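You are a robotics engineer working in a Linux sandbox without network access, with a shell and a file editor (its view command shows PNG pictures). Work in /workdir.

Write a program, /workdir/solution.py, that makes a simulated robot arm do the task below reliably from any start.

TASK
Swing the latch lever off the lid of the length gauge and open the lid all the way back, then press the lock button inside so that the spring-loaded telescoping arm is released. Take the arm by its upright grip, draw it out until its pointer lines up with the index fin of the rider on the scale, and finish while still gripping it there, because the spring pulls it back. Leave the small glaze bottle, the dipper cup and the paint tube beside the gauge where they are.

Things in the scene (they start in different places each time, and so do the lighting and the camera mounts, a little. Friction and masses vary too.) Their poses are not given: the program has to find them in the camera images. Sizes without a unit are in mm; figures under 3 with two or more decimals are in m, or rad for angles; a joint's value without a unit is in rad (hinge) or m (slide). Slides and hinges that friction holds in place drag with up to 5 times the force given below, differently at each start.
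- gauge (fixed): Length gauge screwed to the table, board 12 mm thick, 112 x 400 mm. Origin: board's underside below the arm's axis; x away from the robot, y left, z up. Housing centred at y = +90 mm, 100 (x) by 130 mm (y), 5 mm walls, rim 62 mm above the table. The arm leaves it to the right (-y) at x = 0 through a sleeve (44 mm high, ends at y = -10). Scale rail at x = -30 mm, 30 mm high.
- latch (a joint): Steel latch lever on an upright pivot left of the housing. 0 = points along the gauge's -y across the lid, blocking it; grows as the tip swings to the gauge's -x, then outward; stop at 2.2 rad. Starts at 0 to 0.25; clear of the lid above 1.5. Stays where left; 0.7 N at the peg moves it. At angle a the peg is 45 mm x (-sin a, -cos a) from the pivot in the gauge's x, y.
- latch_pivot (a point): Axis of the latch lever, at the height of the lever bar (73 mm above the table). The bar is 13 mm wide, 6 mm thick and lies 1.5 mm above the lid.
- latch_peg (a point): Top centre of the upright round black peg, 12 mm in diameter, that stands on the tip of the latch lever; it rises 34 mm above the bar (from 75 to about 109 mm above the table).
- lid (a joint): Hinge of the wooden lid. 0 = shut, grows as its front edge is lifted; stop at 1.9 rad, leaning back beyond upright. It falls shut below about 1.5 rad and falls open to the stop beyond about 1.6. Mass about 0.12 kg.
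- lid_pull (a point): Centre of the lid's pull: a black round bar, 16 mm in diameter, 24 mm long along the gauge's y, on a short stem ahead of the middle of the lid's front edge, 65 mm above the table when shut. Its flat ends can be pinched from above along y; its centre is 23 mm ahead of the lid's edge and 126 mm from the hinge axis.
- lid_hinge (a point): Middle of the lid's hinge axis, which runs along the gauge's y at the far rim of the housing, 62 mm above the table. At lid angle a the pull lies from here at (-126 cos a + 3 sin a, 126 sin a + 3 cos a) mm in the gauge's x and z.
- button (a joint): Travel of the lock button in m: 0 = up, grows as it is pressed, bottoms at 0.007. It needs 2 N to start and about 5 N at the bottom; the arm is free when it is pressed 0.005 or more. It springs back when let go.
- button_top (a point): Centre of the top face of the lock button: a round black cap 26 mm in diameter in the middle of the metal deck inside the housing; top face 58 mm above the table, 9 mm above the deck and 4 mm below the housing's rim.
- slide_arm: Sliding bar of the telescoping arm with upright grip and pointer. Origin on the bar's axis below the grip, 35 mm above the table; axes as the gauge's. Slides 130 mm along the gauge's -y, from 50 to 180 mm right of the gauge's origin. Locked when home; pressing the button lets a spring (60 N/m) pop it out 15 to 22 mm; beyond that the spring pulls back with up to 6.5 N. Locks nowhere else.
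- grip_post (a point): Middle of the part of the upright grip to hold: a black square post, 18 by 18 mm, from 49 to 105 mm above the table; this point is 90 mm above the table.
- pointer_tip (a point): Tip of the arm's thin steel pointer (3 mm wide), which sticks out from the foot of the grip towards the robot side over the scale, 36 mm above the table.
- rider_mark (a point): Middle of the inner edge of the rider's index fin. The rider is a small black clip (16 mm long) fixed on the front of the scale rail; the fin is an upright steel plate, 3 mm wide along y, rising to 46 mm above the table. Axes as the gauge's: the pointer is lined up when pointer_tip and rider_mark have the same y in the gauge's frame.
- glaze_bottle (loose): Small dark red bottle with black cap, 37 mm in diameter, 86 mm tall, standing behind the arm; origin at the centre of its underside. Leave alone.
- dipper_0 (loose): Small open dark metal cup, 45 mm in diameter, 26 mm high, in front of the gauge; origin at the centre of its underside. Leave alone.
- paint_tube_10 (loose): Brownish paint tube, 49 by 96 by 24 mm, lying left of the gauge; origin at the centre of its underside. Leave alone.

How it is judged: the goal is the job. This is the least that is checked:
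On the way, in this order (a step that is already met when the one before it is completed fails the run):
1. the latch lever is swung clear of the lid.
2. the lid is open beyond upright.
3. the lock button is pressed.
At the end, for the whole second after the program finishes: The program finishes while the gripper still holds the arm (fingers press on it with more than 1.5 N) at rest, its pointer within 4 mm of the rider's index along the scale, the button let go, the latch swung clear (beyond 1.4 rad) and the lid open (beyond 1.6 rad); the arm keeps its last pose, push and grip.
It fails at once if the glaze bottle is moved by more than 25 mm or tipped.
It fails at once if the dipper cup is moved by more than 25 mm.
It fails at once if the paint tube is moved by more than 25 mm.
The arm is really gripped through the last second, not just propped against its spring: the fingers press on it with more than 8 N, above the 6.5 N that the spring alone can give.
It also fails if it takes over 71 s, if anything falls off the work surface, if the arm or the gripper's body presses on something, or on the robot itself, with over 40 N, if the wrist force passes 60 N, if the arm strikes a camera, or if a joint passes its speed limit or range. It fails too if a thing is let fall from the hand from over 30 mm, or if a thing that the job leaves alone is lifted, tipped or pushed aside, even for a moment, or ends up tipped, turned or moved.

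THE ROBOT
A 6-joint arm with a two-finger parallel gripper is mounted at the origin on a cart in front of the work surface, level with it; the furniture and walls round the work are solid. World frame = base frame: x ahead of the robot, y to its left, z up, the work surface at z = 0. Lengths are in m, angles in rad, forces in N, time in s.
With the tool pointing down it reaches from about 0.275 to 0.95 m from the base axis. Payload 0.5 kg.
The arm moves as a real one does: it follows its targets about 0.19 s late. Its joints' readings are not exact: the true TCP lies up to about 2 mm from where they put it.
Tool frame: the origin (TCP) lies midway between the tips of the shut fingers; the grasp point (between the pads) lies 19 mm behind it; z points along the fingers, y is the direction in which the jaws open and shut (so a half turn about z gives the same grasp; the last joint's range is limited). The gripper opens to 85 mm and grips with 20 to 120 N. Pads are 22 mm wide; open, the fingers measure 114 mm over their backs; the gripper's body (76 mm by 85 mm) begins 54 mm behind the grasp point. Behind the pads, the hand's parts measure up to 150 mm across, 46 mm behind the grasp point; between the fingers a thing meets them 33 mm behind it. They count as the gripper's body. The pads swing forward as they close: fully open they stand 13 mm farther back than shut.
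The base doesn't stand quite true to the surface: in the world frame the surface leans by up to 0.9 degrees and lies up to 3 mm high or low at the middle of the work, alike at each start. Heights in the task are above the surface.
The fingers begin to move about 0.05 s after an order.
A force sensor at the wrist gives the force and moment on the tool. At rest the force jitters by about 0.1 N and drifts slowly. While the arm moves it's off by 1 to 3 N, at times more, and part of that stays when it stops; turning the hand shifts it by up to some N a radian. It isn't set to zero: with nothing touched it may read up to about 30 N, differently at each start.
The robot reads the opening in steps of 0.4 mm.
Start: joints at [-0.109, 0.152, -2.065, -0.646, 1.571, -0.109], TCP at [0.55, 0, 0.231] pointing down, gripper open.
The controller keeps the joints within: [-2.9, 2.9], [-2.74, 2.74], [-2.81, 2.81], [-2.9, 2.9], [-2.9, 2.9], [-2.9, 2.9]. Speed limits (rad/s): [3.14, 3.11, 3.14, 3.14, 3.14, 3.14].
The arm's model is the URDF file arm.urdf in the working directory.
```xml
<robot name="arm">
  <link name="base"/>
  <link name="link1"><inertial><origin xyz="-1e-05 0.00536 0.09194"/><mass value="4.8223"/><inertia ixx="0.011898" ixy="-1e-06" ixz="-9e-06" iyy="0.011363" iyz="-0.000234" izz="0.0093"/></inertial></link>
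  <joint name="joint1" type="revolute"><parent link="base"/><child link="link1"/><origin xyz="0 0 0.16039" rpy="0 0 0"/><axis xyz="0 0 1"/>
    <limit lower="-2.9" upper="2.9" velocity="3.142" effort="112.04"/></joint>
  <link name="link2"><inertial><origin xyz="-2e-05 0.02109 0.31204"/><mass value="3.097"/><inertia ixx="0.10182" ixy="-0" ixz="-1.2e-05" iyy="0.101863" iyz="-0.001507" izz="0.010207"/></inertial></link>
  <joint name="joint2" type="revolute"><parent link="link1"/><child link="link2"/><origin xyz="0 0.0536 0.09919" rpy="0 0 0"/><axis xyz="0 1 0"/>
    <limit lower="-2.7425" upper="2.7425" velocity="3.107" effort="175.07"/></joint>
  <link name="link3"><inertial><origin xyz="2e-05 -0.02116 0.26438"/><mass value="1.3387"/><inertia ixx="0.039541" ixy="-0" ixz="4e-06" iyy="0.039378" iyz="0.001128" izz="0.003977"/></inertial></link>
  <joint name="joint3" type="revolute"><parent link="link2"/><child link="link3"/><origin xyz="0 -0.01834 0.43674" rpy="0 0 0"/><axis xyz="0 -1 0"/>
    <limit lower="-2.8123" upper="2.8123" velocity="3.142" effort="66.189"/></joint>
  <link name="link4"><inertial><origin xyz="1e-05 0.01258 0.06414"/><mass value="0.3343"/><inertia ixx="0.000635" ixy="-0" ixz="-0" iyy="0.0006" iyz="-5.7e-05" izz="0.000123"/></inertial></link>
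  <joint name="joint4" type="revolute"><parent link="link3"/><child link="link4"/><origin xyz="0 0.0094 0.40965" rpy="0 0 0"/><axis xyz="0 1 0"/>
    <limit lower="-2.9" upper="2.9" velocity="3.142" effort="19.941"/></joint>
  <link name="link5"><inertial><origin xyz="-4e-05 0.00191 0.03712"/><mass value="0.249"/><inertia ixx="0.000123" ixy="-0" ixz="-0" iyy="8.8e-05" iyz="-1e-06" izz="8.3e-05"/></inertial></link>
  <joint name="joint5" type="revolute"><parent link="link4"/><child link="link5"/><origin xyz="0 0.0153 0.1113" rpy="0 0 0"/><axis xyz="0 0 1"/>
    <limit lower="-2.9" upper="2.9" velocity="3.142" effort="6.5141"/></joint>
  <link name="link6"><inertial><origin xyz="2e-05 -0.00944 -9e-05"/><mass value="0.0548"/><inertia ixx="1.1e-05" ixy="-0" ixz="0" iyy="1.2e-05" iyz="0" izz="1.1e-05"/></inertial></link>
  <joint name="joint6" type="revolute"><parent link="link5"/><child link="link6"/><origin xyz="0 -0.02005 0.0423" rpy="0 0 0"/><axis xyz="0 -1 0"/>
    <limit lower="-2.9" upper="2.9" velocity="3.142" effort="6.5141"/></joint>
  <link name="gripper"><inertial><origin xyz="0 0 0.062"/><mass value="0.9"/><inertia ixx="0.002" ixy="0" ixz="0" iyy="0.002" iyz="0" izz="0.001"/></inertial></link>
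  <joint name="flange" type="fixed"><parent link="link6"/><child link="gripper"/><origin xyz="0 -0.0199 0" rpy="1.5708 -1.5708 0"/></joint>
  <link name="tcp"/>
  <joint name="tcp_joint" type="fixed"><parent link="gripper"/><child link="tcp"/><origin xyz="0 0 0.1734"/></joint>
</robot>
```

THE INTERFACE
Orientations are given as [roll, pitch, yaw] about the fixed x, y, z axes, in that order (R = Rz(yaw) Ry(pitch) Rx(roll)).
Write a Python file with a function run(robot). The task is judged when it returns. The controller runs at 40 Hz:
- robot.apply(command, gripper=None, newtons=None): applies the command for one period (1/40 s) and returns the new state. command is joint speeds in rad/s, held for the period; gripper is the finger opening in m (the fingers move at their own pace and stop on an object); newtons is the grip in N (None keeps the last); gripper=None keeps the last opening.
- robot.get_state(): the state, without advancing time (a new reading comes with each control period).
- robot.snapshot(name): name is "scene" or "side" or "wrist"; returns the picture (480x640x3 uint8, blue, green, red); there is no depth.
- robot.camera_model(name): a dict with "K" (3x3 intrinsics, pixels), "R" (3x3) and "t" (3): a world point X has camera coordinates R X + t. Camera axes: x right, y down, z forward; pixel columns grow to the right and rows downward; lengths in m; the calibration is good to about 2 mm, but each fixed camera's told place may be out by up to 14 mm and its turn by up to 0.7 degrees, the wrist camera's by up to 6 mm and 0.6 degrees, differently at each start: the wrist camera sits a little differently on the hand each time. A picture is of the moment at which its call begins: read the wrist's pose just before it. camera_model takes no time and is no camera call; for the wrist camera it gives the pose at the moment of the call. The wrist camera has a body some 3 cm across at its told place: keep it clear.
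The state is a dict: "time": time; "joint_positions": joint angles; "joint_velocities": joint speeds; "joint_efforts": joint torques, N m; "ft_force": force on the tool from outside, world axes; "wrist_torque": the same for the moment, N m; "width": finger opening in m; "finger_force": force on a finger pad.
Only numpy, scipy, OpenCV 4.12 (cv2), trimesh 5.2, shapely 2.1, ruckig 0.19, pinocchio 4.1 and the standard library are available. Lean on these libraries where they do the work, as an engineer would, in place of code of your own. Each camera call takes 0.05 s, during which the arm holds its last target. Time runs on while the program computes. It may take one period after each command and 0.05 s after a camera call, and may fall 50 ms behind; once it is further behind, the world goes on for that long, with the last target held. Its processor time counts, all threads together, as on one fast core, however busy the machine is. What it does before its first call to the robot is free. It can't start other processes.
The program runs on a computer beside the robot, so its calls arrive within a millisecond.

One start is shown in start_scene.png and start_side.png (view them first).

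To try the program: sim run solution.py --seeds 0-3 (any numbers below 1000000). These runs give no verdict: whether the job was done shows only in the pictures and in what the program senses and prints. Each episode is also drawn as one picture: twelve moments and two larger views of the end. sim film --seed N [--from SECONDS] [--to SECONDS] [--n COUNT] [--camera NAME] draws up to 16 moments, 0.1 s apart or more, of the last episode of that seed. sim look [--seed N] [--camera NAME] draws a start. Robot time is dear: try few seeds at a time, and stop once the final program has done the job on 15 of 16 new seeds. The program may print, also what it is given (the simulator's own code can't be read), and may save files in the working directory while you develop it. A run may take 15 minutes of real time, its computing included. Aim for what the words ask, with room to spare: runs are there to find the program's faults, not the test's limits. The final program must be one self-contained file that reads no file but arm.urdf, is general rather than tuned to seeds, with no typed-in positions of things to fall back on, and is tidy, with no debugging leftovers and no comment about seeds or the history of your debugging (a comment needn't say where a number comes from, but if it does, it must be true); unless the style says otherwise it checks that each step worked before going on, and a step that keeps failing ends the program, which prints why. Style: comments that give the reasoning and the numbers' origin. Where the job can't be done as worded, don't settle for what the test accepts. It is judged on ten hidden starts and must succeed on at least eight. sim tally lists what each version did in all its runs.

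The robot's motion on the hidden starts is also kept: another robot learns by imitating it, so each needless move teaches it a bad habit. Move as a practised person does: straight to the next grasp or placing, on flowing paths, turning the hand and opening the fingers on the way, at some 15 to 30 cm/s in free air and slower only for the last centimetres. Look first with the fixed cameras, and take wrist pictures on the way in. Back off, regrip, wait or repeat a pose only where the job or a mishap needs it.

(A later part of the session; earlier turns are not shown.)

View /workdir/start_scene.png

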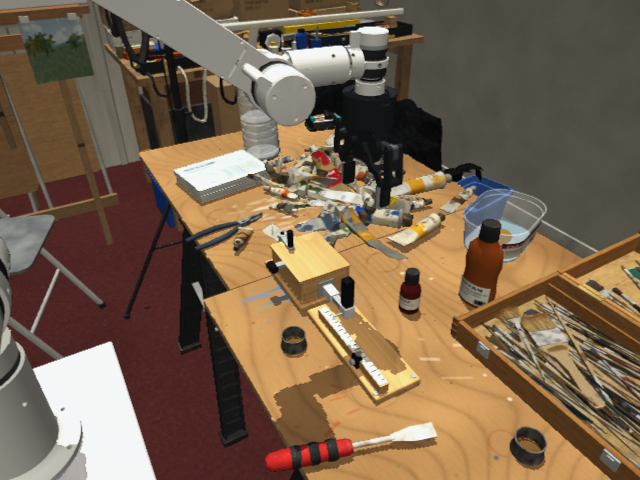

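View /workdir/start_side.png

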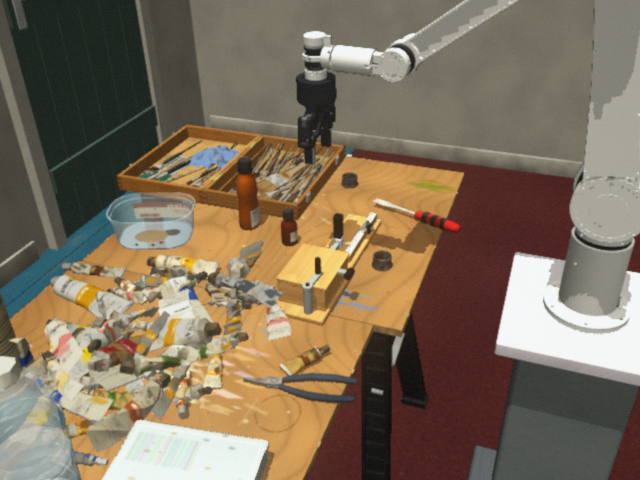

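```bash
cd /workdir; sed -i "s/'padt':6.5,'padx':9,'padx0':-11,'padl':28/'padt':7.5,'padx':8,'padx0':-12,'padw':42.75,'padz':-11.7,'padl':28/" vis.py
python3 - <<'E'
s=open('/workdir/vis.py').read()
s=s.replace("s.cnt[k]=outline(kind,lim,like.cnt[k] if like else None);","s.cnt[k]=outline(kind,lim,like.cnt[k] if like else None);o=o[(o[:,2:,2].max(1)>.5)|((o[:,2:,0].min(1)<-.5)&(o[:,2:,2].min(1)>-.5))] if part=='hand' else o;")
open('/workdir/vis.py','w').write(s)
E
sed -i "s/sr padw padz/sr padz/" fitdim.py; python3 fitdim.py | tail -13 | head -2
cat > solution.py <<'E'
"""Unlatch and open the length gauge, release its arm and draw it out to the rider.

Seeing: a colour search in all three cameras finds the gauge roughly.  From then on a model of
its edges is fitted to each wrist picture; one filter holds the gauge's pose, its joints and the
error of the camera's mount.
Moving: every path is laid out in the gauge's frame, so a picture taken on the way in simply
bends the rest of the path onto the better estimate.
Lengths are in m unless marked mm.
"""
import os

import cv2
import numpy as np
import pinocchio as pin

cv2.setNumThreads(1)  # the time of all threads is charged, so more of them gain nothing

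MM = 1e-3
DT = 1 / 40

# ---------------------------------------------------------------------------------------------
# The gauge.  Sizes come from the task; those it does not give were measured in wrist pictures.
# ---------------------------------------------------------------------------------------------
PIVOT = np.array([-20, 167, 0]) * MM
PEG_RADIUS = 45 * MM                        # of the circle the peg swings on
HINGE = np.array([50, 90, 62]) * MM
PULL = np.array([-126, 0, 3]) * MM          # from the hinge, lid shut
BUTTON = np.array([0, 90, 58]) * MM
ARM_HOME = -50 * MM                         # y of the grip post and the pointer when locked

LATCH, LID, ARM, RIDER, BASE, HAND = range(6)   # rigid parts; the first four have a coordinate

# Weights on blue, green and red that make a material brighter than its surroundings.  Wood has
# about 0.4 times as much blue as red, so STEEL is blind to wood and to the shadows on it.
BLACK, STEEL, WOOD = (0, 0, -1), (1.5, 0, -0.6), (-0.5, 1.2, 0)

# part, axis (None: box, else the cylinder's axis), material, then x, y, z ranges in mm in the
# part's frame.  Solids without a material only hide things.  A part's first solid is black: it
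# is the one that is searched for when the part's coordinate is unknown.
SOLIDS = [
    (LATCH, 2, BLACK, (-6, 6), (-51, -39), (76, 108.7)),            # peg
    (LATCH, 2, BLACK, (-4.3, 4.3), (-4.3, 4.3), (79, 79)),          # pivot screw
    (LATCH, None, STEEL, (-6, 6), (-53, -10), (70, 76)),            # bar
    (LATCH, 2, None, (-10, 10), (-10, 10), (70, 77)),               # hub
    (LID, 1, BLACK, (-133.7, -118.3), (-11.5, 11.5), (-4.7, 10.7)),  # pull
    (LID, None, WOOD, (-102.3, 0.5), (-65.4, 65.4), (5.8, 5.8)),    # top face
    (LID, None, None, (-101, -1), (-64, 64), (0, 5)),               # body
    (LID, None, None, (-120, -103), (-6, 6), (0, 6)),               # stem
    (ARM, None, BLACK, (-8.2, 8.2), (-8.2, 8.2), (49, 104.7)),      # post, less its rounded edges
    (ARM, None, None, (-8, 8), (0, 45), (29, 41)),                  # bar
    (ARM, None, None, (-28, 0), (-1.5, 1.5), (35, 37)),             # pointer
    (RIDER, None, BLACK, (-42, -31.8), (-8, 8), (30, 33)),          # lip on the scale
    (RIDER, None, None, (-43, -38), (-9, 9), (18, 31)),             # front plate
    (RIDER, None, None, (-40, -32), (-1.5, 1.5), (33, 46)),         # fin
    (BASE, None, WOOD, (-46, 35.7), (-213, 9.6), (12, 12)),         # board under the scale
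    (BASE, None, WOOD, (-55.2, 55.5), (20, 183.7), (12, 12)),       # board under the housing
    (BASE, None, STEEL, (-36.6, -22.4), (-206.7, -17), (30.3, 30.3)),   # white scale
    (BASE, 2, STEEL, (24.1, 32.7), (-14, -5.4), (13, 13)),          # screws
    (BASE, 2, STEEL, (24.1, 32.7), (-208.9, -200.3), (13, 13)),
    (BASE, 2, BLACK, (-13, 13), (77, 103), (54, 58)),               # button
    (BASE, None, None, (-38, -22), (-206, -16), (12, 29)),          # rail
    (BASE, None, None, (-11, 11), (-10, 25), (24, 44)),             # sleeve
    (BASE, 2, None, (-28, -12), (159, 175), (12, 70)),              # pillar of the latch
    (BASE, None, None, (-50, 50), (25, 155), (12, 49)),             # housing up to the deck
    (BASE, None, None, (-50, 50), (25, 30), (49, 62)),              # its walls
    (BASE, None, None, (-50, 50), (150, 155), (49, 62)),
    (BASE, None, None, (-50, -45), (25, 155), (49, 62)),
    (BASE, None, None, (45, 50), (25, 155), (49, 62)),
    # The fully open pads in the tool frame, as boxes fitted to their outline in the picture.
    (HAND, None, BLACK, (-12, 8), (42.75, 50.3), (-40, -11.7)),
    (HAND, None, BLACK, (-12, 8), (-50.3, -42.75), (-40, -11.7)),
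]
KNUCKLE_ROW = 350   # below this row of a wrist picture the hand fills much of the view


def frame(position=(0, 0, 0), rotation=(0, 0, 0)):
    """Homogeneous transform from a position and a rotation vector."""
    T = np.eye(4)
    T[:3, :3] = pin.exp3(np.asarray(rotation, float))
    T[:3, 3] = position
    return T


def transform(T, points):
    """Applies one transform to all points, or a stack of them to one point each."""
    return np.einsum("...ij,...j->...i", T[..., :3, :3], points) + T[..., :3, 3]


def extrinsics(camera):
    T = np.eye(4)
    T[:3, :3], T[:3, 3] = camera["R"], camera["t"]
    return T


def part_in_gauge(part, value):
    """Frame of a movable part: latch and lid by their angle, arm and rider by their y."""
    if part == LATCH:
        return frame(PIVOT, (0, 0, -value))
    if part == LID:
        return frame(HINGE, (0, value, 0))
    return frame((0, value, 0))


def edge_samples(axis, ranges):
    """Samples along a solid's edges: point, tangent and the normals of the two faces there.
    A sample is on the outline when just one of its two faces looks at the camera."""
    centre, half, unit = ranges.mean(1), np.ptp(ranges, axis=1) / 2, np.eye(3)
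    samples = []

    def line(middle, k, normal_a, normal_b):
        count = min(round(half[k] / (1.5 * MM)), 20)   # every 3 mm, sparser on long edges
        for u in (np.arange(count) + 0.5) / max(count, 1) * 2 - 1:
            samples.append((middle + u * (half[k] - MM) * unit[k], unit[k], normal_a, normal_b))

    if axis is None:
        for k in range(3):
            for a in (unit[k - 1], -unit[k - 1]):
                for b in (unit[k - 2], -unit[k - 2]):
                    line(centre + half * (a + b), k, a, b)
    else:
        spokes = [np.cos(t) * unit[axis - 2] + np.sin(t) * unit[axis - 1]
                  for t in np.arange(24) * np.pi / 12]
        for i in range(24):
            before, spoke, after = spokes[i - 2], spokes[i - 1], spokes[i]
            line(centre + half * spoke, axis, spoke + before, spoke + after)
            for cap in (unit[axis], -unit[axis]):
                samples.append((centre + half * (spoke + cap), np.cross(cap, spoke), spoke, cap))
    return np.array(samples)


def model_edges():
    """All edge samples, and for each the solid it belongs to."""
    edges, owners = [], []
    for i, (part, axis, material, *_) in enumerate(SOLIDS):
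        if material is None:
            continue
        samples = edge_samples(axis, RANGES[i])
        if part == HAND:   # only the tip and the rear edge stand clear of the black links
            normals = samples[:, 2:]
            tip = normals[:, :, 2].max(1) > 0.5
            rear = (normals[:, :, 0].min(1) < -0.5) & (normals[:, :, 2].min(1) > -0.5)
            samples = samples[tip | rear]
        edges.append(samples)
        owners += [i] * len(samples)
    return np.concatenate(edges), np.array(owners)


RANGES = np.array([solid[3:] for solid in SOLIDS], float) * MM
SOLID_PART = np.array([solid[0] for solid in SOLIDS])
EDGES, EDGE_SOLID = model_edges()
EDGE_PART = SOLID_PART[EDGE_SOLID]
EDGE_COLOUR = np.array([SOLIDS[i][2] for i in EDGE_SOLID], np.float32)


class Mishap(Exception):
    """A check failed.  `step` is the step to repeat; None means the one under way."""

    def __init__(self, reason, step=None):
        super().__init__(reason)
        self.step = step


# ---------------------------------------------------------------------------------------------
# Rough search
# ---------------------------------------------------------------------------------------------
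CELL = 4 * MM
SEARCH_X = np.arange(0.30, 0.85, CELL)       # what the hand reaches when it points down
SEARCH_Y = np.arange(-0.35, 0.35, CELL)
SEARCH_YAW = np.radians(np.arange(-40, 41, 2))   # the gauge's x points away from the robot
MARGIN = 60                                  # cells; covers the gauge's size about its origin

# colour, height, x and y of probe points (mm), weight: how the shut gauge looks from above
PROBES = [
    ("grey", 30, [(-31, y) for y in range(-200, -20, 16)], 3.0),                   # scale
    ("grey", 44, [(0, -4), (0, 8)], 0.5),                                          # sleeve
    ("wood", 12, [(x, y) for x in (5, 25) for y in (-200, -165, -130, -95)], 1.0),  # board
    ("wood", 30, [(-30, -220), (-30, -4)], 0.5),                                   # scale's ends
    ("wood", 68, [(x, y) for x in (-40, 0, 40) for y in (35, 65, 95)], 1.0),       # lid
    ("black", 65, [(-76, 84), (-76, 96)], 0.5),                                    # pull
    ("black", 65, [(0, -54), (0, -46)], 0.7),                                      # post
    ("black", 95, [(0, -54), (0, -46)], 0.7),
    ("black", 95, [(-25, 122)], 0.5),                                              # peg
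]


def likeness(image, projection):
    """How much each yaw, x and y of the search grid looks like the gauge in one picture."""
    blue, _, red = cv2.split(cv2.blur(image, (3, 3)).astype(np.float32))
    black = np.clip((80 - np.maximum(red, blue)) / 25, 0, 1)
    neutral = np.clip((blue / (red + 1) - 0.5) / 0.25, 0, 1)   # a ratio, so shadows cancel
    colours = {"black": black, "grey": neutral * (1 - black), "wood": (1 - neutral) * (1 - black)}
    nx, ny = len(SEARCH_X), len(SEARCH_Y)
    score = np.zeros((len(SEARCH_YAW), nx, ny), np.float32)
    for colour, height, points, weight in PROBES:
        cell_to_world = np.array([[0, CELL, SEARCH_X[0] - MARGIN * CELL],
                                  [CELL, 0, SEARCH_Y[0] - MARGIN * CELL],
                                  [0, 0, height * MM], [0, 0, 1]])
        plan = cv2.warpPerspective(colours[colour], projection @ cell_to_world,
                                   (ny + 2 * MARGIN, nx + 2 * MARGIN),
                                   flags=cv2.INTER_LINEAR | cv2.WARP_INVERSE_MAP)
        plan *= weight / len(points)
        for layer, yaw in zip(score, SEARCH_YAW):
            turned = np.array(points) * MM @ frame(rotation=(0, 0, yaw))[:2, :2].T
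            for i, j in np.round(turned / CELL).astype(int) + MARGIN:
                layer += plan[i:i + nx, j:j + ny]
    return score


def rough_pose(fixed_views, wrist_view):
    """x, y and yaw of the gauge; a view is a picture and its 3x4 projection."""
    score = likeness(*wrist_view)
    # A fixed camera may be out by 14 mm and 0.7 degrees, some 24 mm on the table, so its votes
    # are spread that far: it tells where the gauge is, the wrist camera just where.
    spread = np.ones((13, 13), np.uint8)
    for view in fixed_views:
        score += 0.5 * np.array([cv2.dilate(layer, spread) for layer in likeness(*view)])
    k, i, j = np.unravel_index(score.argmax(), score.shape)
    return SEARCH_X[i], SEARCH_Y[j], SEARCH_YAW[k]


# ---------------------------------------------------------------------------------------------
# Edge fit in the wrist pictures
# ---------------------------------------------------------------------------------------------
class Picture:
    """A wrist picture with the hand's pose and opening at that moment."""

    def __init__(self, robot, kinematics):
        state, camera = robot.get_state(), robot.camera_model("wrist")
        self.image = robot.snapshot("wrist")
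        self.K, self.world_to_camera = np.array(camera["K"]), extrinsics(camera)
        self.tcp = kinematics.forward(state["joint_positions"])
        # Boxes round the fingers, which draw back by 13 mm as they open to 85 mm.
        inner, tip = state["width"] / 2 - 2 * MM, (3 - 13 * (state["width"] / 0.085) ** 2) * MM
        self.fingers = np.array([[(-0.014, 0.014), sides, (-0.07, tip)] for sides in
                                 ((inner, inner + 0.018), (-inner - 0.018, -inner))])

    def pixels(self, camera_points):
        p = camera_points @ self.K.T
        return p[..., :2] / p[..., 2:]

    def sample(self, pixels):
        return cv2.remap(self.image, pixels.astype(np.float32), None, cv2.INTER_LINEAR,
                         borderMode=cv2.BORDER_REPLICATE).astype(np.float32)


class Tracker:
    """Iterated Kalman filter.  State: the coordinates of latch, lid, arm and rider (indexed by
    the part), the gauge's pose and the correction to the camera's told pose."""

    POSE, MOUNT = slice(4, 10), slice(10, 16)
    # The spread of the rough search, the table's lean and height, and the mount's tolerance.
    PRIOR = np.r_[0.1, 1e-4, 1e-4, 0.003, 0.01, 0.01, 0.003, 0.01, 0.01, 0.04,
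                  [0.004] * 3, [0.006] * 3]
    # The joint readings err differently from pose to pose, which looks like a wandering gauge.
    WANDER = np.r_[[0] * 4, [0.4 * MM] * 3, [0.001] * 3, [0] * 6]
    # Edges are found to 0.3 px, but neighbours share their errors and so count for less.
    EDGE_NOISE = 1.5
    TRAVEL = {LATCH: np.arange(0, 2.21, 0.04), LID: np.arange(0, 1.91, 0.025),
              ARM: np.arange(-180, -49, 2) * MM, RIDER: np.arange(-190, -55, 1.5) * MM}

    def __init__(self):
        self.x = np.zeros(16)
        self.x[[LATCH, ARM]] = 0.125, ARM_HOME   # the latch starts at 0 to 0.25
        self.covariance = np.diag(self.PRIOR ** 2)
        self.lost = {RIDER}                      # parts whose coordinate is not known

    @property
    def pose(self):
        return self.x[self.POSE]

    def projection(self, picture):
        mount = frame(*self.x[self.MOUNT].reshape(2, 3))
        return picture.K @ (mount @ picture.world_to_camera)[:3]

    def parts_in_camera(self, x, picture):
        camera = frame(*x[self.MOUNT].reshape(2, 3)) @ picture.world_to_camera
        gauge = camera @ frame(*x[self.POSE].reshape(2, 3))
        movable = [gauge @ part_in_gauge(part, x[part]) for part in (LATCH, LID, ARM, RIDER)]
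        return np.array(movable + [gauge, camera @ picture.tcp])

    def in_view(self, picture, frames, points, owner):
        """Which points (camera frame) are in the picture, and hidden by no solid but `owner`."""
        solids = np.flatnonzero(~np.isin(SOLID_PART, list(self.lost)))
        boxes = np.concatenate([RANGES[solids[:-2]], picture.fingers])[:, :, :, None]
        back = np.linalg.inv(frames)[SOLID_PART[solids]]
        eye, rays = back[:, :3, 3:], back[:, :3, :3] @ points.T + 1e-12
        low = (boxes[:, :, 0] - 0.7 * MM - eye) / rays
        high = (boxes[:, :, 1] + 0.7 * MM - eye) / rays
        enter, leave = np.minimum(low, high).max(1), np.maximum(low, high).min(1)
        # The last 3 mm of a ray are exempt, or a solid would hide the edges that rest on it.
        blocked = (enter < leave) & (leave > 0) & (enter < 1 - 3 * MM / points[:, 2])
        blocked &= solids[:, None] != owner
        u, v = picture.pixels(points).T
        bottom = np.where(SOLID_PART[owner] == HAND, 400, KNUCKLE_ROW)
        return (~blocked.any(0) & (points[:, 2] > 0.03)
                & (u > 8) & (u < 632) & (v > 8) & (v < bottom))

    def match(self, picture, parts, reach):
        """Looks for each visible outline sample within `reach` pixels across the outline.
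        Returns the samples, their normals, the pixels found, and which were found at all."""
        frames = self.parts_in_camera(self.x, picture)
        rays = np.linalg.inv(frames)[EDGE_PART, :3, 3] - EDGES[:, 0]
        facing = np.einsum("ni,nki->nk", rays, EDGES[:, 2:])
        index = np.flatnonzero((facing.prod(1) < 0) & np.isin(EDGE_PART, parts))
        points = transform(frames[EDGE_PART[index]], EDGES[index, 0])
        index = index[self.in_view(picture, frames, points, EDGE_SOLID[index])]
        if len(index) == 0:
            raise Mishap("the wrist camera does not see the gauge")
        here, ahead, centre = (
            picture.pixels(transform(frames[EDGE_PART[index]], p)) for p in
            (EDGES[index, 0], EDGES[index, 0] + MM * EDGES[index, 1],
             RANGES[EDGE_SOLID[index]].mean(2)))
        normal = (ahead - here)[:, ::-1] * (1, -1)
        normal /= np.linalg.norm(normal, axis=1, keepdims=True)
        normal *= np.sign(((here - centre) * normal).sum(1, keepdims=True))

        steps = np.arange(-reach - 2, reach + 3)
        colours = picture.sample(here[:, None] + steps[:, None] * normal[:, None])
        profile = np.einsum("nkc,nc->nk", colours, EDGE_COLOUR[index])
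        drop, steps = profile[:, :-2] - profile[:, 2:], steps[1:-1]
        nearness = 1 - 0.5 * (steps / (reach + 1)) ** 2
        best = (drop * nearness)[:, 1:-1].argmax(1) + 1
        a, b, c = (drop[np.arange(len(best)), best + k] for k in (-1, 0, 1))
        offset = steps[best] + 0.5 * (a - c) / np.minimum(a - 2 * b + c, -1e-3)   # parabola's top
        found = (b > 10) & (b >= a) & (b >= c)   # 10 grey levels is well above the noise
        return index, normal, here + offset[:, None] * normal, found

    def fit(self, picture, parts, reaches):
        """Updates the state from one picture, narrowing the search from pass to pass.
        Returns for each part its number of visible samples and how many lie on an edge."""
        prior, prior_information = self.x.copy(), np.linalg.inv(self.covariance)
        for reach in reaches:
            index, normal, seen, found = self.match(picture, parts, reach)

            def misfit(x):
                frames = self.parts_in_camera(x, picture)[EDGE_PART[index]]
                return ((picture.pixels(transform(frames, EDGES[index, 0])) - seen) * normal).sum(1)

            residual = misfit(self.x)
            jacobian = np.array([misfit(self.x + e) - residual for e in 1e-6 * np.eye(16)]).T / 1e-6
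            step = np.zeros(16)
            for scale in reach * np.array([1, 0.5, 0.3, 0.2, 0.2]):
                # Cauchy weights let go of samples that caught a shadow or the clutter.
                weight = found / (1 + ((residual + jacobian @ step) / scale) ** 2)
                weighted = jacobian.T * weight / max(self.EDGE_NOISE, 0.4 * reach) ** 2
                information = weighted @ jacobian + prior_information
                step = np.linalg.solve(information,
                                       prior_information @ (prior - self.x) - weighted @ residual)
            self.x = self.x + step
        self.covariance = np.linalg.inv(information)
        agrees = found & (np.abs(residual + jacobian @ step) < 1.5)
        return (np.bincount(EDGE_PART[index], minlength=6),
                np.bincount(EDGE_PART[index[agrees]], minlength=6))

    def loosen(self, part, value, sigma):
        self.x[part] = value
        self.covariance[part, :] = self.covariance[:, part] = 0
        self.covariance[part, part] = sigma ** 2

    def sweep(self, picture, part):
        """Runs a lost part through its travel and puts it where its black solid is darkest."""
        solid = np.flatnonzero(SOLID_PART == part)[0]
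        # Points fill the solid, so they are all dark in one place only.
        centre, outline = RANGES[solid].mean(1), EDGES[EDGE_SOLID == solid, 0]
        inside = centre + 0.8 * (outline[np.linspace(0, len(outline) - 1, 24).astype(int)] - centre)
        frames, travel = self.parts_in_camera(self.x, picture), self.TRAVEL[part]
        points = np.array([transform(frames[BASE] @ part_in_gauge(part, value), inside)
                           for value in travel])
        visible = self.in_view(picture, frames, points.reshape(-1, 3), solid).reshape(-1, 24)
        brightness = picture.sample(picture.pixels(points)).max(2)
        mean = (brightness * visible).sum(1) / np.maximum(visible.sum(1), 1)
        mean[visible.mean(1) < 0.7] = 255
        best = mean.argmin()
        # Next to a hidden stretch the darkest place may be just the part's visible end.
        if mean[best] > 75 or mean[max(best - 2, 0):best + 3].max() == 255:
            return False
        self.loosen(part, travel[best], 2 * (travel[1] - travel[0]))
        return True

    def update(self, picture, reaches=(6, 3, 2)):
        """Takes in a picture.  Returns the parts that it shows where the state has them."""
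        before = self.x.copy(), self.covariance.copy(), set(self.lost)
        self.covariance = self.covariance + np.diag(self.WANDER ** 2)
        candidates = []
        for part in sorted(self.lost):
            if self.sweep(picture, part):
                self.lost.remove(part)
                candidates.append(part)
        parts = [part for part in range(HAND) if part not in self.lost]
        visible, agreeing = self.fit(picture, parts, reaches)
        shown = {part for part in parts if agreeing[part] >= max(6, 0.5 * visible[part])}
        if BASE not in shown:
            self.x, self.covariance, self.lost = before
            return set()
        self.lost |= set(candidates) - shown
        return shown

    def acquire(self, fixed_views, picture):
        """First estimate, from the start pose with the gripper open."""
        # The pads are at a known place on the hand, so they show the mount's error: up to 20 px.
        visible, agreeing = self.fit(picture, [HAND], (20, 12, 6, 3))
        if agreeing[HAND] < 0.5 * visible[HAND]:
            raise Mishap("the finger pads are not found in the wrist picture")
        x, y, yaw = rough_pose(fixed_views, (picture.image, self.projection(picture)))
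        self.x[self.POSE] = x, y, 0, 0, 0, yaw
        covariance = self.covariance
        self.fit(picture, [LATCH, LID, ARM, BASE], (10, 7, 4))
        # That only brought the outline near; the picture must count once, in the update.
        self.covariance = covariance
        if not {BASE, LATCH} <= self.update(picture):
            raise Mishap("the gauge and its latch are not found in the pictures")


# ---------------------------------------------------------------------------------------------
# Motion.  A station is the TCP's x, y, z in the gauge's frame, the hand's turn about the
# vertical (0: jaws along y, camera on the far side) and its lean (wrist towards the robot).
# ---------------------------------------------------------------------------------------------
FREE_SPEED = 0.28        # m/s, a practised hand's pace
ACCELERATION = 0.9       # m/s^2; the arm's lag then cuts bends by no more than some 5 mm
TURN_LENGTH = 0.15       # m of path that a radian of turning counts for
STATION_SCALE = np.array([1, 1, 1, TURN_LENGTH, TURN_LENGTH])
BUMP_FORCE = 20          # N; thrice the spring's pull, and half of what the arm may press with
POINTING_DOWN = frame(rotation=(np.pi, 0, 0))


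def station(position, turn=0.0, lean=0.0):
    return np.r_[position, turn, lean]


def raised(place, height):
    return np.r_[place[:2], height, place[3:]]


def curve(*controls, speed=FREE_SPEED):
    """Bezier curve over the control stations, as rows of a station and its speed limit."""
    t = np.linspace(0, 1, 60)[:, None]
    points = np.array(controls, float)[:, None]
    while len(points) > 1:
        points = points[:-1] * (1 - t) + points[1:] * t
    return np.c_[points[0], np.full(len(t), speed)]


def track(stations, speed):
    return np.c_[stations, np.full(len(stations), speed)]


def timed(pieces):
    """Stations for every control period along the pieces, from rest to rest, and the share of
    the way done at each.  The speed keeps to the pieces' limits and eases off in bends."""
    rows = np.concatenate(pieces)
    along = np.r_[0, np.linalg.norm(np.diff(rows[:, :5] * STATION_SCALE, axis=0), axis=1).cumsum()]
    s, ds = np.linspace(0, along[-1] + 1e-6, max(int(along[-1] / MM), 8), retstep=True)
    rows = np.array([np.interp(s, along, column) for column in rows.T]).T
    bend = np.linalg.norm(np.diff(rows[:, :5] * STATION_SCALE, 2, axis=0), axis=1) / ds ** 2
    squared = np.r_[0, np.minimum(rows[1:-1, 5] ** 2, ACCELERATION / (bend + 1e-6)), 0]
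    ramp = 2 * ACCELERATION * s
    squared = np.minimum(np.minimum.accumulate(squared - ramp) + ramp,
                         np.minimum.accumulate((squared + ramp)[::-1])[::-1] - ramp)
    speed = np.sqrt(np.maximum(squared, 0))
    times = np.r_[0, (2 * ds / (speed[1:] + speed[:-1])).cumsum()]
    ticks = np.arange(DT, times[-1] + DT, DT)
    return (np.array([np.interp(ticks, times, column) for column in rows[:, :5].T]).T,
            np.interp(ticks, times, s / s[-1]))


class Kinematics:
    def __init__(self):
        folder = os.path.dirname(os.path.abspath(globals().get("__file__", "solution.py")))
        path = "arm.urdf" if os.path.exists("arm.urdf") else os.path.join(folder, "arm.urdf")
        self.model = pin.buildModelFromUrdf(path)
        self.data = self.model.createData()
        self.tcp = self.model.getFrameId("tcp")

    def forward(self, q):
        pin.framesForwardKinematics(self.model, self.data, np.asarray(q, float))
        return self.data.oMf[self.tcp].homogeneous.copy()

    def inverse(self, target, q):
        """Newton steps from the neighbouring solution q."""
        for _ in range(3):
            pose = self.forward(q)
            error = np.r_[target[:3, 3] - pose[:3, 3], pin.log3(target[:3, :3] @ pose[:3, :3].T)]
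            jacobian = pin.computeFrameJacobian(self.model, self.data, q, self.tcp,
                                                pin.LOCAL_WORLD_ALIGNED)
            q = q + np.linalg.solve(jacobian, error)
        return q


class Hand:
    """Drives the TCP through stations in the gauge's frame and watches the wrist force."""

    def __init__(self, robot, kinematics, gauge_pose):
        self.robot, self.kinematics = robot, kinematics
        self.state = robot.get_state()
        self.q = np.array(self.state["joint_positions"], float)   # the controller's target
        self.gauge_pose, self.gauge_goal = gauge_pose.copy(), gauge_pose.copy()
        self.place = self.actual()
        self.opening = self.newtons = None
        self.zero = np.array(self.state["ft_force"], float)
        self.force = np.zeros(3)

    @property
    def gauge(self):
        return frame(*self.gauge_pose.reshape(2, 3))

    def actual(self):
        """The station that the joint readings give."""
        tcp = self.kinematics.forward(self.state["joint_positions"])
        pose = np.linalg.inv(self.gauge) @ tcp @ POINTING_DOWN
        _, pitch, yaw = pin.rpy.matrixToRpy(pose[:3, :3])
        return station(pose[:3, 3], yaw, -pitch)

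    def tare(self):
        """Zeroes the force sensor; call only when nothing is touched."""
        self.zero = self.zero + self.gauge[:3, :3] @ self.force
        self.force = np.zeros(3)

    def fingers(self, opening, newtons=None):
        self.opening, self.newtons = opening, newtons

    def step(self, place, guard=True):
        """One control period towards a station."""
        self.place = place
        self.gauge_pose += 0.2 * (self.gauge_goal - self.gauge_pose)   # blend in over 0.3 s
        target = (self.gauge @ frame(place[:3], (0, 0, place[3]))
                  @ frame(rotation=(0, -place[4], 0)) @ POINTING_DOWN)
        speeds = (self.kinematics.inverse(target, self.q) - self.q) / DT
        speeds /= max(1, np.abs(speeds).max() / 2.5)   # the joints' limit is 3.1 rad/s
        self.state = self.robot.apply(speeds, self.opening, self.newtons)
        self.q = self.q + speeds * DT
        reading = self.gauge[:3, :3].T @ (self.state["ft_force"] - self.zero)
        self.force += 0.5 * (reading - self.force)
        if guard and np.linalg.norm(self.force) > BUMP_FORCE:
            raise Mishap(f"the hand met a force of {np.linalg.norm(self.force):.0f} N")

    def follow(self, pieces, events=(), yield_along=(0, 0, 0), guard=True):
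        """Runs along a path.  `events` are pairs of a share of the way and what to do there.
        Along the axes in `yield_along` the hand gives way to what it holds."""
        events, give = list(events), np.zeros(5)
        for place, share in zip(*timed(pieces)):
            # 4 N is above the sensor's error in motion; the gain is low for the arm's lag.
            excess = self.force - np.clip(self.force, -4, 4)
            give[:3] += 0.4 * MM * DT * excess * yield_along
            self.step(place + give, guard)
            if events and share >= events[0][0]:
                events.pop(0)[1]()

    def wait(self, done, timeout):
        """Holds the target until done() or the timeout; tells which."""
        for _ in range(round(timeout / DT)):
            if done():
                return True
            self.step(self.place)
        return done()

    def arrive(self, within):
        """Lets the arm, which runs 0.19 s late, catch up with its target."""
        self.wait(lambda: np.linalg.norm((self.actual() - self.place)[:3]) < within, 0.6)

    def holds(self, width):
        return abs(self.state["width"] - width) < 4 * MM and self.state["finger_force"] > 10

    def grasp(self, width, newtons, name):
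        self.fingers(0.0, newtons)
        if not self.wait(lambda: self.holds(width), 1.0):
            raise Mishap(f"the fingers did not close on the {name}")


# ---------------------------------------------------------------------------------------------
# The job
# ---------------------------------------------------------------------------------------------
class Job:
    ATTEMPTS = 3
    OVER = 0.135   # TCP height that clears peg (109 mm) and post (105 mm) with room to spare

    def __init__(self, robot, kinematics):
        self.robot, self.kinematics = robot, kinematics
        fixed_views = []
        for name in ("scene", "side"):
            camera = robot.camera_model(name)
            fixed_views.append((robot.snapshot(name), np.array(camera["K"]) @ extrinsics(camera)[:3]))
        self.tracker = Tracker()
        self.tracker.acquire(fixed_views, Picture(robot, kinematics))
        self.hand = Hand(robot, kinematics, self.tracker.pose)

    def look(self):
        """Takes a wrist picture and steers by it."""
        self.tracker.update(Picture(self.robot, self.kinematics))
        self.hand.gauge_goal = self.tracker.pose.copy()

    def confirm(self, part, good, reason, step):
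        """Checks a part's coordinate, with one more picture if it has not been seen yet."""
        if part in self.tracker.lost:
            self.look()
        if part in self.tracker.lost or not good(self.tracker.x[part]):
            raise Mishap(reason, step)

    def swing_latch(self):
        """Drops the half-open fingers over the peg and sweeps it round.  The peg is not
        clamped, so an error in the pivot's place loads nothing."""
        hand, tracker = self.hand, self.tracker
        opening, goal = 24 * MM, 1.87      # midway between clear (1.5) and the stop (2.2)
        lead = (opening - 12 * MM) / 2 / PEG_RADIUS   # the peg trails by the fingers' play

        def around_peg(angle):
            # Fingertips 10 mm above the bar.  The pushing pad stays within 20 degrees of square
            # to the peg's way, and the hand ends turned as the lid's pull needs it.
            position = transform(part_in_gauge(LATCH, angle), np.array([0, -PEG_RADIUS, 0.086]))
            return station(position, 1.22 * (1 - angle / (goal + lead)))

        if LATCH in tracker.lost:
            raise Mishap("the latch is not seen")
        start = around_peg(tracker.x[LATCH])
        above = raised(start, 0.115)
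        hand.fingers(opening)
        hand.follow([curve(hand.place, raised(start, 0.17), raised(start, 0.15), above),
                     curve(above, start, speed=0.12),
                     track([around_peg(a) for a in np.linspace(tracker.x[LATCH], goal + lead, 60)],
                           0.14)],
                    [(0.25, self.look), (0.45, self.look)])
        tracker.lost.add(LATCH)

    def open_lid(self):
        """Pinches the pull by its flat ends, on which it can turn, and carries it round the
        hinge with the hand upright."""
        hand, tracker = self.hand, self.tracker

        def on_pull(angle):
            # The tips reach 13 mm past the pull's centre: all of its end is on the pads, and
            # they stay 10 mm short of the lid's edge when the lid stands upright.
            return station(transform(part_in_gauge(LID, angle), PULL) - (0, 0, 13 * MM))

        def check_latch():
            self.confirm(LATCH, lambda angle: angle > 1.6, "the latch is not clear of the lid",
                         Job.swing_latch)

        hand.arrive(4 * MM)
        grasp = on_pull(0)
        clear, above = raised(hand.place, max(hand.place[2], 0.112)), raised(grasp, 0.085)
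        hand.follow([curve(hand.place, clear),
                     curve(clear, raised(clear, 0.15), raised(grasp, 0.15), above),
                     curve(above, grasp, speed=0.12)],
                    [(0.3, lambda: hand.fingers(46 * MM)), (0.62, self.look), (0.8, check_latch)])
        hand.arrive(8 * MM)   # the rest of the way takes no longer than the fingers do
        hand.tare()
        hand.grasp(24 * MM, 20, "lid's pull")
        tracker.lost.add(LID)
        # Almost to the stop at 1.9 rad, so that the lid is set down rather than dropped.
        angles = np.linspace(0, 1.87, 90)
        hand.follow([track([on_pull(a) for a in angles], 0.17)], yield_along=(1, 1, 1))
        if not hand.holds(24 * MM):
            raise Mishap("the lid's pull slipped out of the fingers")
        hand.arrive(4 * MM)
        hand.fingers(40 * MM)
        hand.wait(lambda: hand.state["width"] > 27 * MM, 0.5)

    def press_button(self):
        """Presses with the shut fingers until the button bottoms."""
        hand, tracker = self.hand, self.tracker
        # Upright, the hand would bring its camera down beside the open lid's pull; leaning
        # 12 degrees towards the robot keeps them 35 mm apart.
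        top = station(BUTTON, lean=np.radians(12))
        above, deep = raised(top, 0.075), raised(top, BUTTON[2] - 5 * MM)

        def check_lid():
            self.confirm(LID, lambda angle: angle > 1.7, "the lid is not open", Job.open_lid)

        hand.follow([curve(hand.place, raised(top, max(hand.place[2], self.OVER) + 0.025),
                           raised(top, 0.14), above),
                     curve(above, raised(top, 0.061), speed=0.10),
                     curve(raised(top, 0.061), deep, speed=0.04)],
                    [(0.25, lambda: hand.fingers(0.0, 20)), (0.4, self.look), (0.6, check_lid),
                     (0.85, hand.tare)])
        # The spring gives 5 N at most, so 8 N means the bottom.  At 8 mm/s the lagging arm has
        # only 1.5 mm left to go by then.
        tracker.lost.add(ARM)
        while hand.force[2] < 8:
            if hand.place[2] < BUTTON[2] - 13 * MM:
                raise Mishap("the button did not bottom")
            hand.step(hand.place - station((0, 0, 8 * MM * DT)))
        if hand.actual()[2] > BUTTON[2] - 3 * MM:
            raise Mishap("the fingers were stopped above the button's travel")

    def draw_arm(self):
        """Grips the post across the slide, so the spring's pull rests on a pad's face, and
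        draws until the pictures show the post, and with it the pointer, at the rider."""
        hand, tracker = self.hand, self.tracker

        def check_release():
            self.confirm(ARM, lambda y: y < ARM_HOME - 8 * MM, "the arm has not popped out",
                         Job.press_button)
            self.confirm(RIDER, np.isfinite, "the rider is not seen", None)

        # The arm pops out 15 to 22 mm.  The grasp point, 19 mm behind the TCP, goes to 90 mm.
        grasp = station((0, ARM_HOME - 18.5 * MM, 0.071))
        clear, above = raised(hand.place, max(hand.place[2], 0.075)), raised(grasp, 0.11)
        hand.follow([curve(hand.place, clear),
                     curve(clear, raised(clear, 0.15), raised(grasp, 0.19), above),
                     curve(above, grasp, speed=0.14)],
                    [(0.25, lambda: hand.fingers(50 * MM)), (0.5, self.look), (0.65, self.look),
                     (0.78, check_release)])
        hand.arrive(8 * MM)
        hand.tare()
        hand.grasp(18 * MM, 40, "grip post")

        error = tracker.x[RIDER] - hand.place[1]
        for _ in range(4):
            goal = hand.place + station((0, error, 0))
            hand.follow([curve(hand.place, goal, speed=0.16)], yield_along=(1, 0, 1))
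            hand.arrive(0.3 * MM)
            # The picture only measures here: steering by it would strain the slide.
            tracker.lost.discard(ARM)
            tracker.loosen(ARM, hand.actual()[1], 3 * MM)
            shown = tracker.update(Picture(self.robot, self.kinematics))
            if not hand.holds(18 * MM):
                raise Mishap("the grip post slipped out of the fingers")
            # If the fingers hide the post, it is still known to be midway between them.
            error = tracker.x[RIDER] - (tracker.x[ARM] if ARM in shown else hand.actual()[1])
            if abs(error) < 1.2 * MM:   # of the 4 mm allowed
                print(f"Done: the pointer is {abs(error) / MM:.1f} mm from the rider's index.")
                return
        raise Mishap("the pointer does not settle at the rider's index")

    def back_off(self):
        """After a mishap: sets back what is held, lets go, rises and looks at everything."""
        hand = self.hand
        hand.place = hand.actual()
        if hand.holds(18 * MM) and hand.place[1] < ARM_HOME:
            rest = hand.place.copy()
            rest[1] = ARM_HOME - 18.5 * MM
            hand.follow([curve(hand.place, rest, speed=0.1)], guard=False)
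        hand.fingers(max(hand.state["width"] + 15 * MM, 24 * MM))
        for _ in range(10):   # the fingers let go, the arm comes to rest
            hand.step(hand.place, guard=False)
        high = raised(hand.place, max(hand.place[2] + 0.03, 0.17))
        lookout = station((-0.06, 0.03, 0.23))   # latch, lid, post and rider are all in view
        hand.follow([curve(hand.place, high, speed=0.15), curve(high, raised(high, 0.23), lookout)],
                    guard=False)
        hand.tare()
        hand.arrive(2 * MM)
        self.tracker.lost |= {LATCH, LID, ARM}
        self.look()

    def perform(self):
        steps = [Job.swing_latch, Job.open_lid, Job.press_button, Job.draw_arm]
        failures, current = [0] * len(steps), 0
        while current < len(steps):
            try:
                steps[current](self)
                current += 1
            except Mishap as mishap:
                if mishap.step is not None:
                    current = steps.index(mishap.step)
                failures[current] += 1
                if failures[current] == self.ATTEMPTS:
                    raise
                print(f"Trying again: {mishap}.")
                self.back_off()


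def run(robot):
    kinematics = Kinematics()
    try:
        Job(robot, kinematics).perform()
    except Mishap as mishap:
        print(f"Stopped: {mishap}.")
E
cat > offl.py <<'E'
import os;os.environ['OPENBLAS_NUM_THREADS']='1'
import pickle,time,sys,glob
from solution import *
np.set_printoptions(precision=1,suppress=True,linewidth=170)
class Fake:
    def __init__(s,d):s.d=d
    def get_state(s):return s.d['s']
    def camera_model(s,n):return s.d[n][0]
    def snapshot(s,n):return s.d[n][1]
def draw(tr,p,parts):
    idx,n,seen,found=tr.match(p,parts,2);fr=tr.parts_in_camera(tr.x,p)
    im=cv2.resize(p.image,None,fx=2,fy=2,interpolation=cv2.INTER_CUBIC)
    for q,f in zip(p.pixels(transform(fr[EDGE_PART[idx]],EDGES[idx,0])),found):cv2.circle(im,tuple(np.round(q*2+.5).astype(int).tolist()),1,(0,255,0) if f else (0,0,255),-1)
    return im
if __name__=='__main__':
  k=Kinematics();ims=[]
  of=Tracker.fit
  def fit(s,*a):
    r=of(s,*a);print('   ',r[0],r[1]);return r
  Tracker.fit=fit
  for i in range(8):
    r=Fake(pickle.load(open(f'data/s{i}.pkl','rb')));t=time.process_time()
    try:j=Job(r,k)
    except Mishap as e:print(i,e);continue
    print(i,round(time.process_time()-t,3),j.tracker.x*1000,j.tracker.lost)
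    ims.append(draw(j.tracker,Picture(r,k),[p for p in range(6) if p not in j.tracker.lost])[280:780,60:1260])
  while len(ims)<8:ims.append(ims[0]*0)
  cv2.imwrite('pics/m0.png',np.vstack([np.hstack(ims[i:i+2]) for i in (0,2,4,6)]))
E
python3 offl.py
```

View /workdir/pics/m0.png

```text
2 0.169006555118226 [ 538.45  -55.3    -2.71   11.87    4.38   17.67   -4.09    2.6    -1.6    -1.     -0.4    -5.28   78.5     0.    -50.09 -131.73]
{'lx0': -52.2, 'lx1': 50.6, 'ly0': 24.7, 'ly1': 155.4, 'px': -19.9, 'py': 167.1, 'pz': 79.0, 'pr': 4.2, 'sx0': -36.6, 'sx1': -22.4, 'sy0': -206.7, 'sy1': -17.0, 'bx0': -46.1, 'bx1': 35.6, 'by0': -212.9, 'by1': 9.6, 'cx0': -55.1, 'cx1': 55.4, 'cy0': 20.1, 'cy1': 183.7, 'postw': 8.2, 'pegr': 5.9, 'rx1': -31.7, 'rz': 32.7, 'rw': 8.1, 'pullr': 7.7, 'pullw': 11.4, 'pullx': -125.9, 's1x': 28.4, 's1y': -9.6, 's2y': -204.5, 'sr': 4.3, 'padz': -11.4, 'padx': 8.0, 'padx0': -12.1, 'padt': 7.5, 'barw': 6.0, 'postz': 104.6, 'pegz': 108.6, 'lz': 67.7, 'sz': 30.3}
    [ 0  0  0  0  0 34] [ 0  0  0  0  0 31]
    [101  68  58   0 195   0] [ 93  66  56   0 165   0]
    [101  68  58  15 191   0] [ 89  62  54  12 167   0]
0 0.116 [  85.7   -0.   -50.1 -126.8  526.    19.7   -1.9   16.5    3.5   53.4    2.6    3.2   -2.3   -2.8   -5.    -3.8] set()
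    [ 0  0  0  0  0 34] [ 0  0  0  0  0 33]
    [103 111  58   0 194   0] [ 95 101  57   0 187   0]
    [103 110  58   0 194   0] [ 95 101  56   0 186   0]
1 0.096 [ 79.9  -0.  -50.    0.  538.8 -55.7  -3.    8.5   5.4  21.9  -3.4   2.1  -1.9  -2.8  -4.2  -2. ] {3}
    [ 0  0  0  0  0 34] [ 0  0  0  0  0 32]
    [101  70  58   0 202   0] [ 97  61  56   0 186   0]
    [101  70  58  13 198   0] [ 96  64  56   9 189   0]
2 0.092 [  20.8    0.   -50.1 -130.5  525.4    0.4   -2.5    7.4    3.5  -27.5    1.1    3.8    0.3   -2.4   -0.4    4.1] set()
    [ 0  0  0  0  0 36] [ 0  0  0  0  0 34]
    [ 66  95  55   0 168   0] [ 55  84  49   0 142   0]
    [ 70  94  55   0 168   0] [ 52  80  50   0 134   0]
3 0.094 [ 10.    0.  -50.    0.  503.6 -41.5  -2.6  13.3   8.4 -84.1   0.8  -0.   -4.1  -2.7  -4.   -1.4] {3}
    [ 0  0  0  0  0 38] [ 0  0  0  0  0 31]
    [ 99  65  58   0 169   0] [ 76  59  56   0 161   0]
    [ 99  66  58   0 169   0] [ 81  61  52   0 159   0]
4 0.093 [ 115.9   -0.   -50.1    0.   504.7   -0.5   -2.5    8.9    8.  -107.4    0.5   -2.6    2.5   -1.4   -3.3   -3.7] {3}
    [ 0  0  0  0  0 38] [ 0  0  0  0  0 35]
    [101 104  58   0 189   0] [ 83 101  56   0 177   0]
    [101 104  58  15 185   0] [ 76 102  57  12 178   0]
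5 0.097 [ 141.5   -0.   -50.1 -142.8  531.8   49.5   -1.7   11.3    5.9 -182.6    1.9   -4.6   -0.4    0.6   -1.8    2.9] set()
    [ 0  0  0  0  0 34] [ 0  0  0  0  0 32]
    [104  89  58   0 180   0] [ 92  84  57   0 175   0]
    [104  89  58   0 180   0] [ 86  81  57   0 176   0]
6 0.094 [ 159.8   -0.   -50.1    0.   521.4  -24.5   -2.8   10.4    8.2 -150.1    2.3    0.8   -5.6   -3.3   -3.    -2.1] {3}
    [ 0  0  0  0  0 36] [ 0  0  0  0  0 34]
    [101 105  58   0 173   0] [ 78 104  58   0 159   0]
    [101 105  58  15 171   0] [ 75 101  57  12 159   0]
7 0.091 [  47.9   -0.   -50.  -116.4  523.4   62.8   -1.7    8.8    5.7 -197.8   -1.2    0.1   -3.1   -2.3   -2.9   -2.6] set()
```

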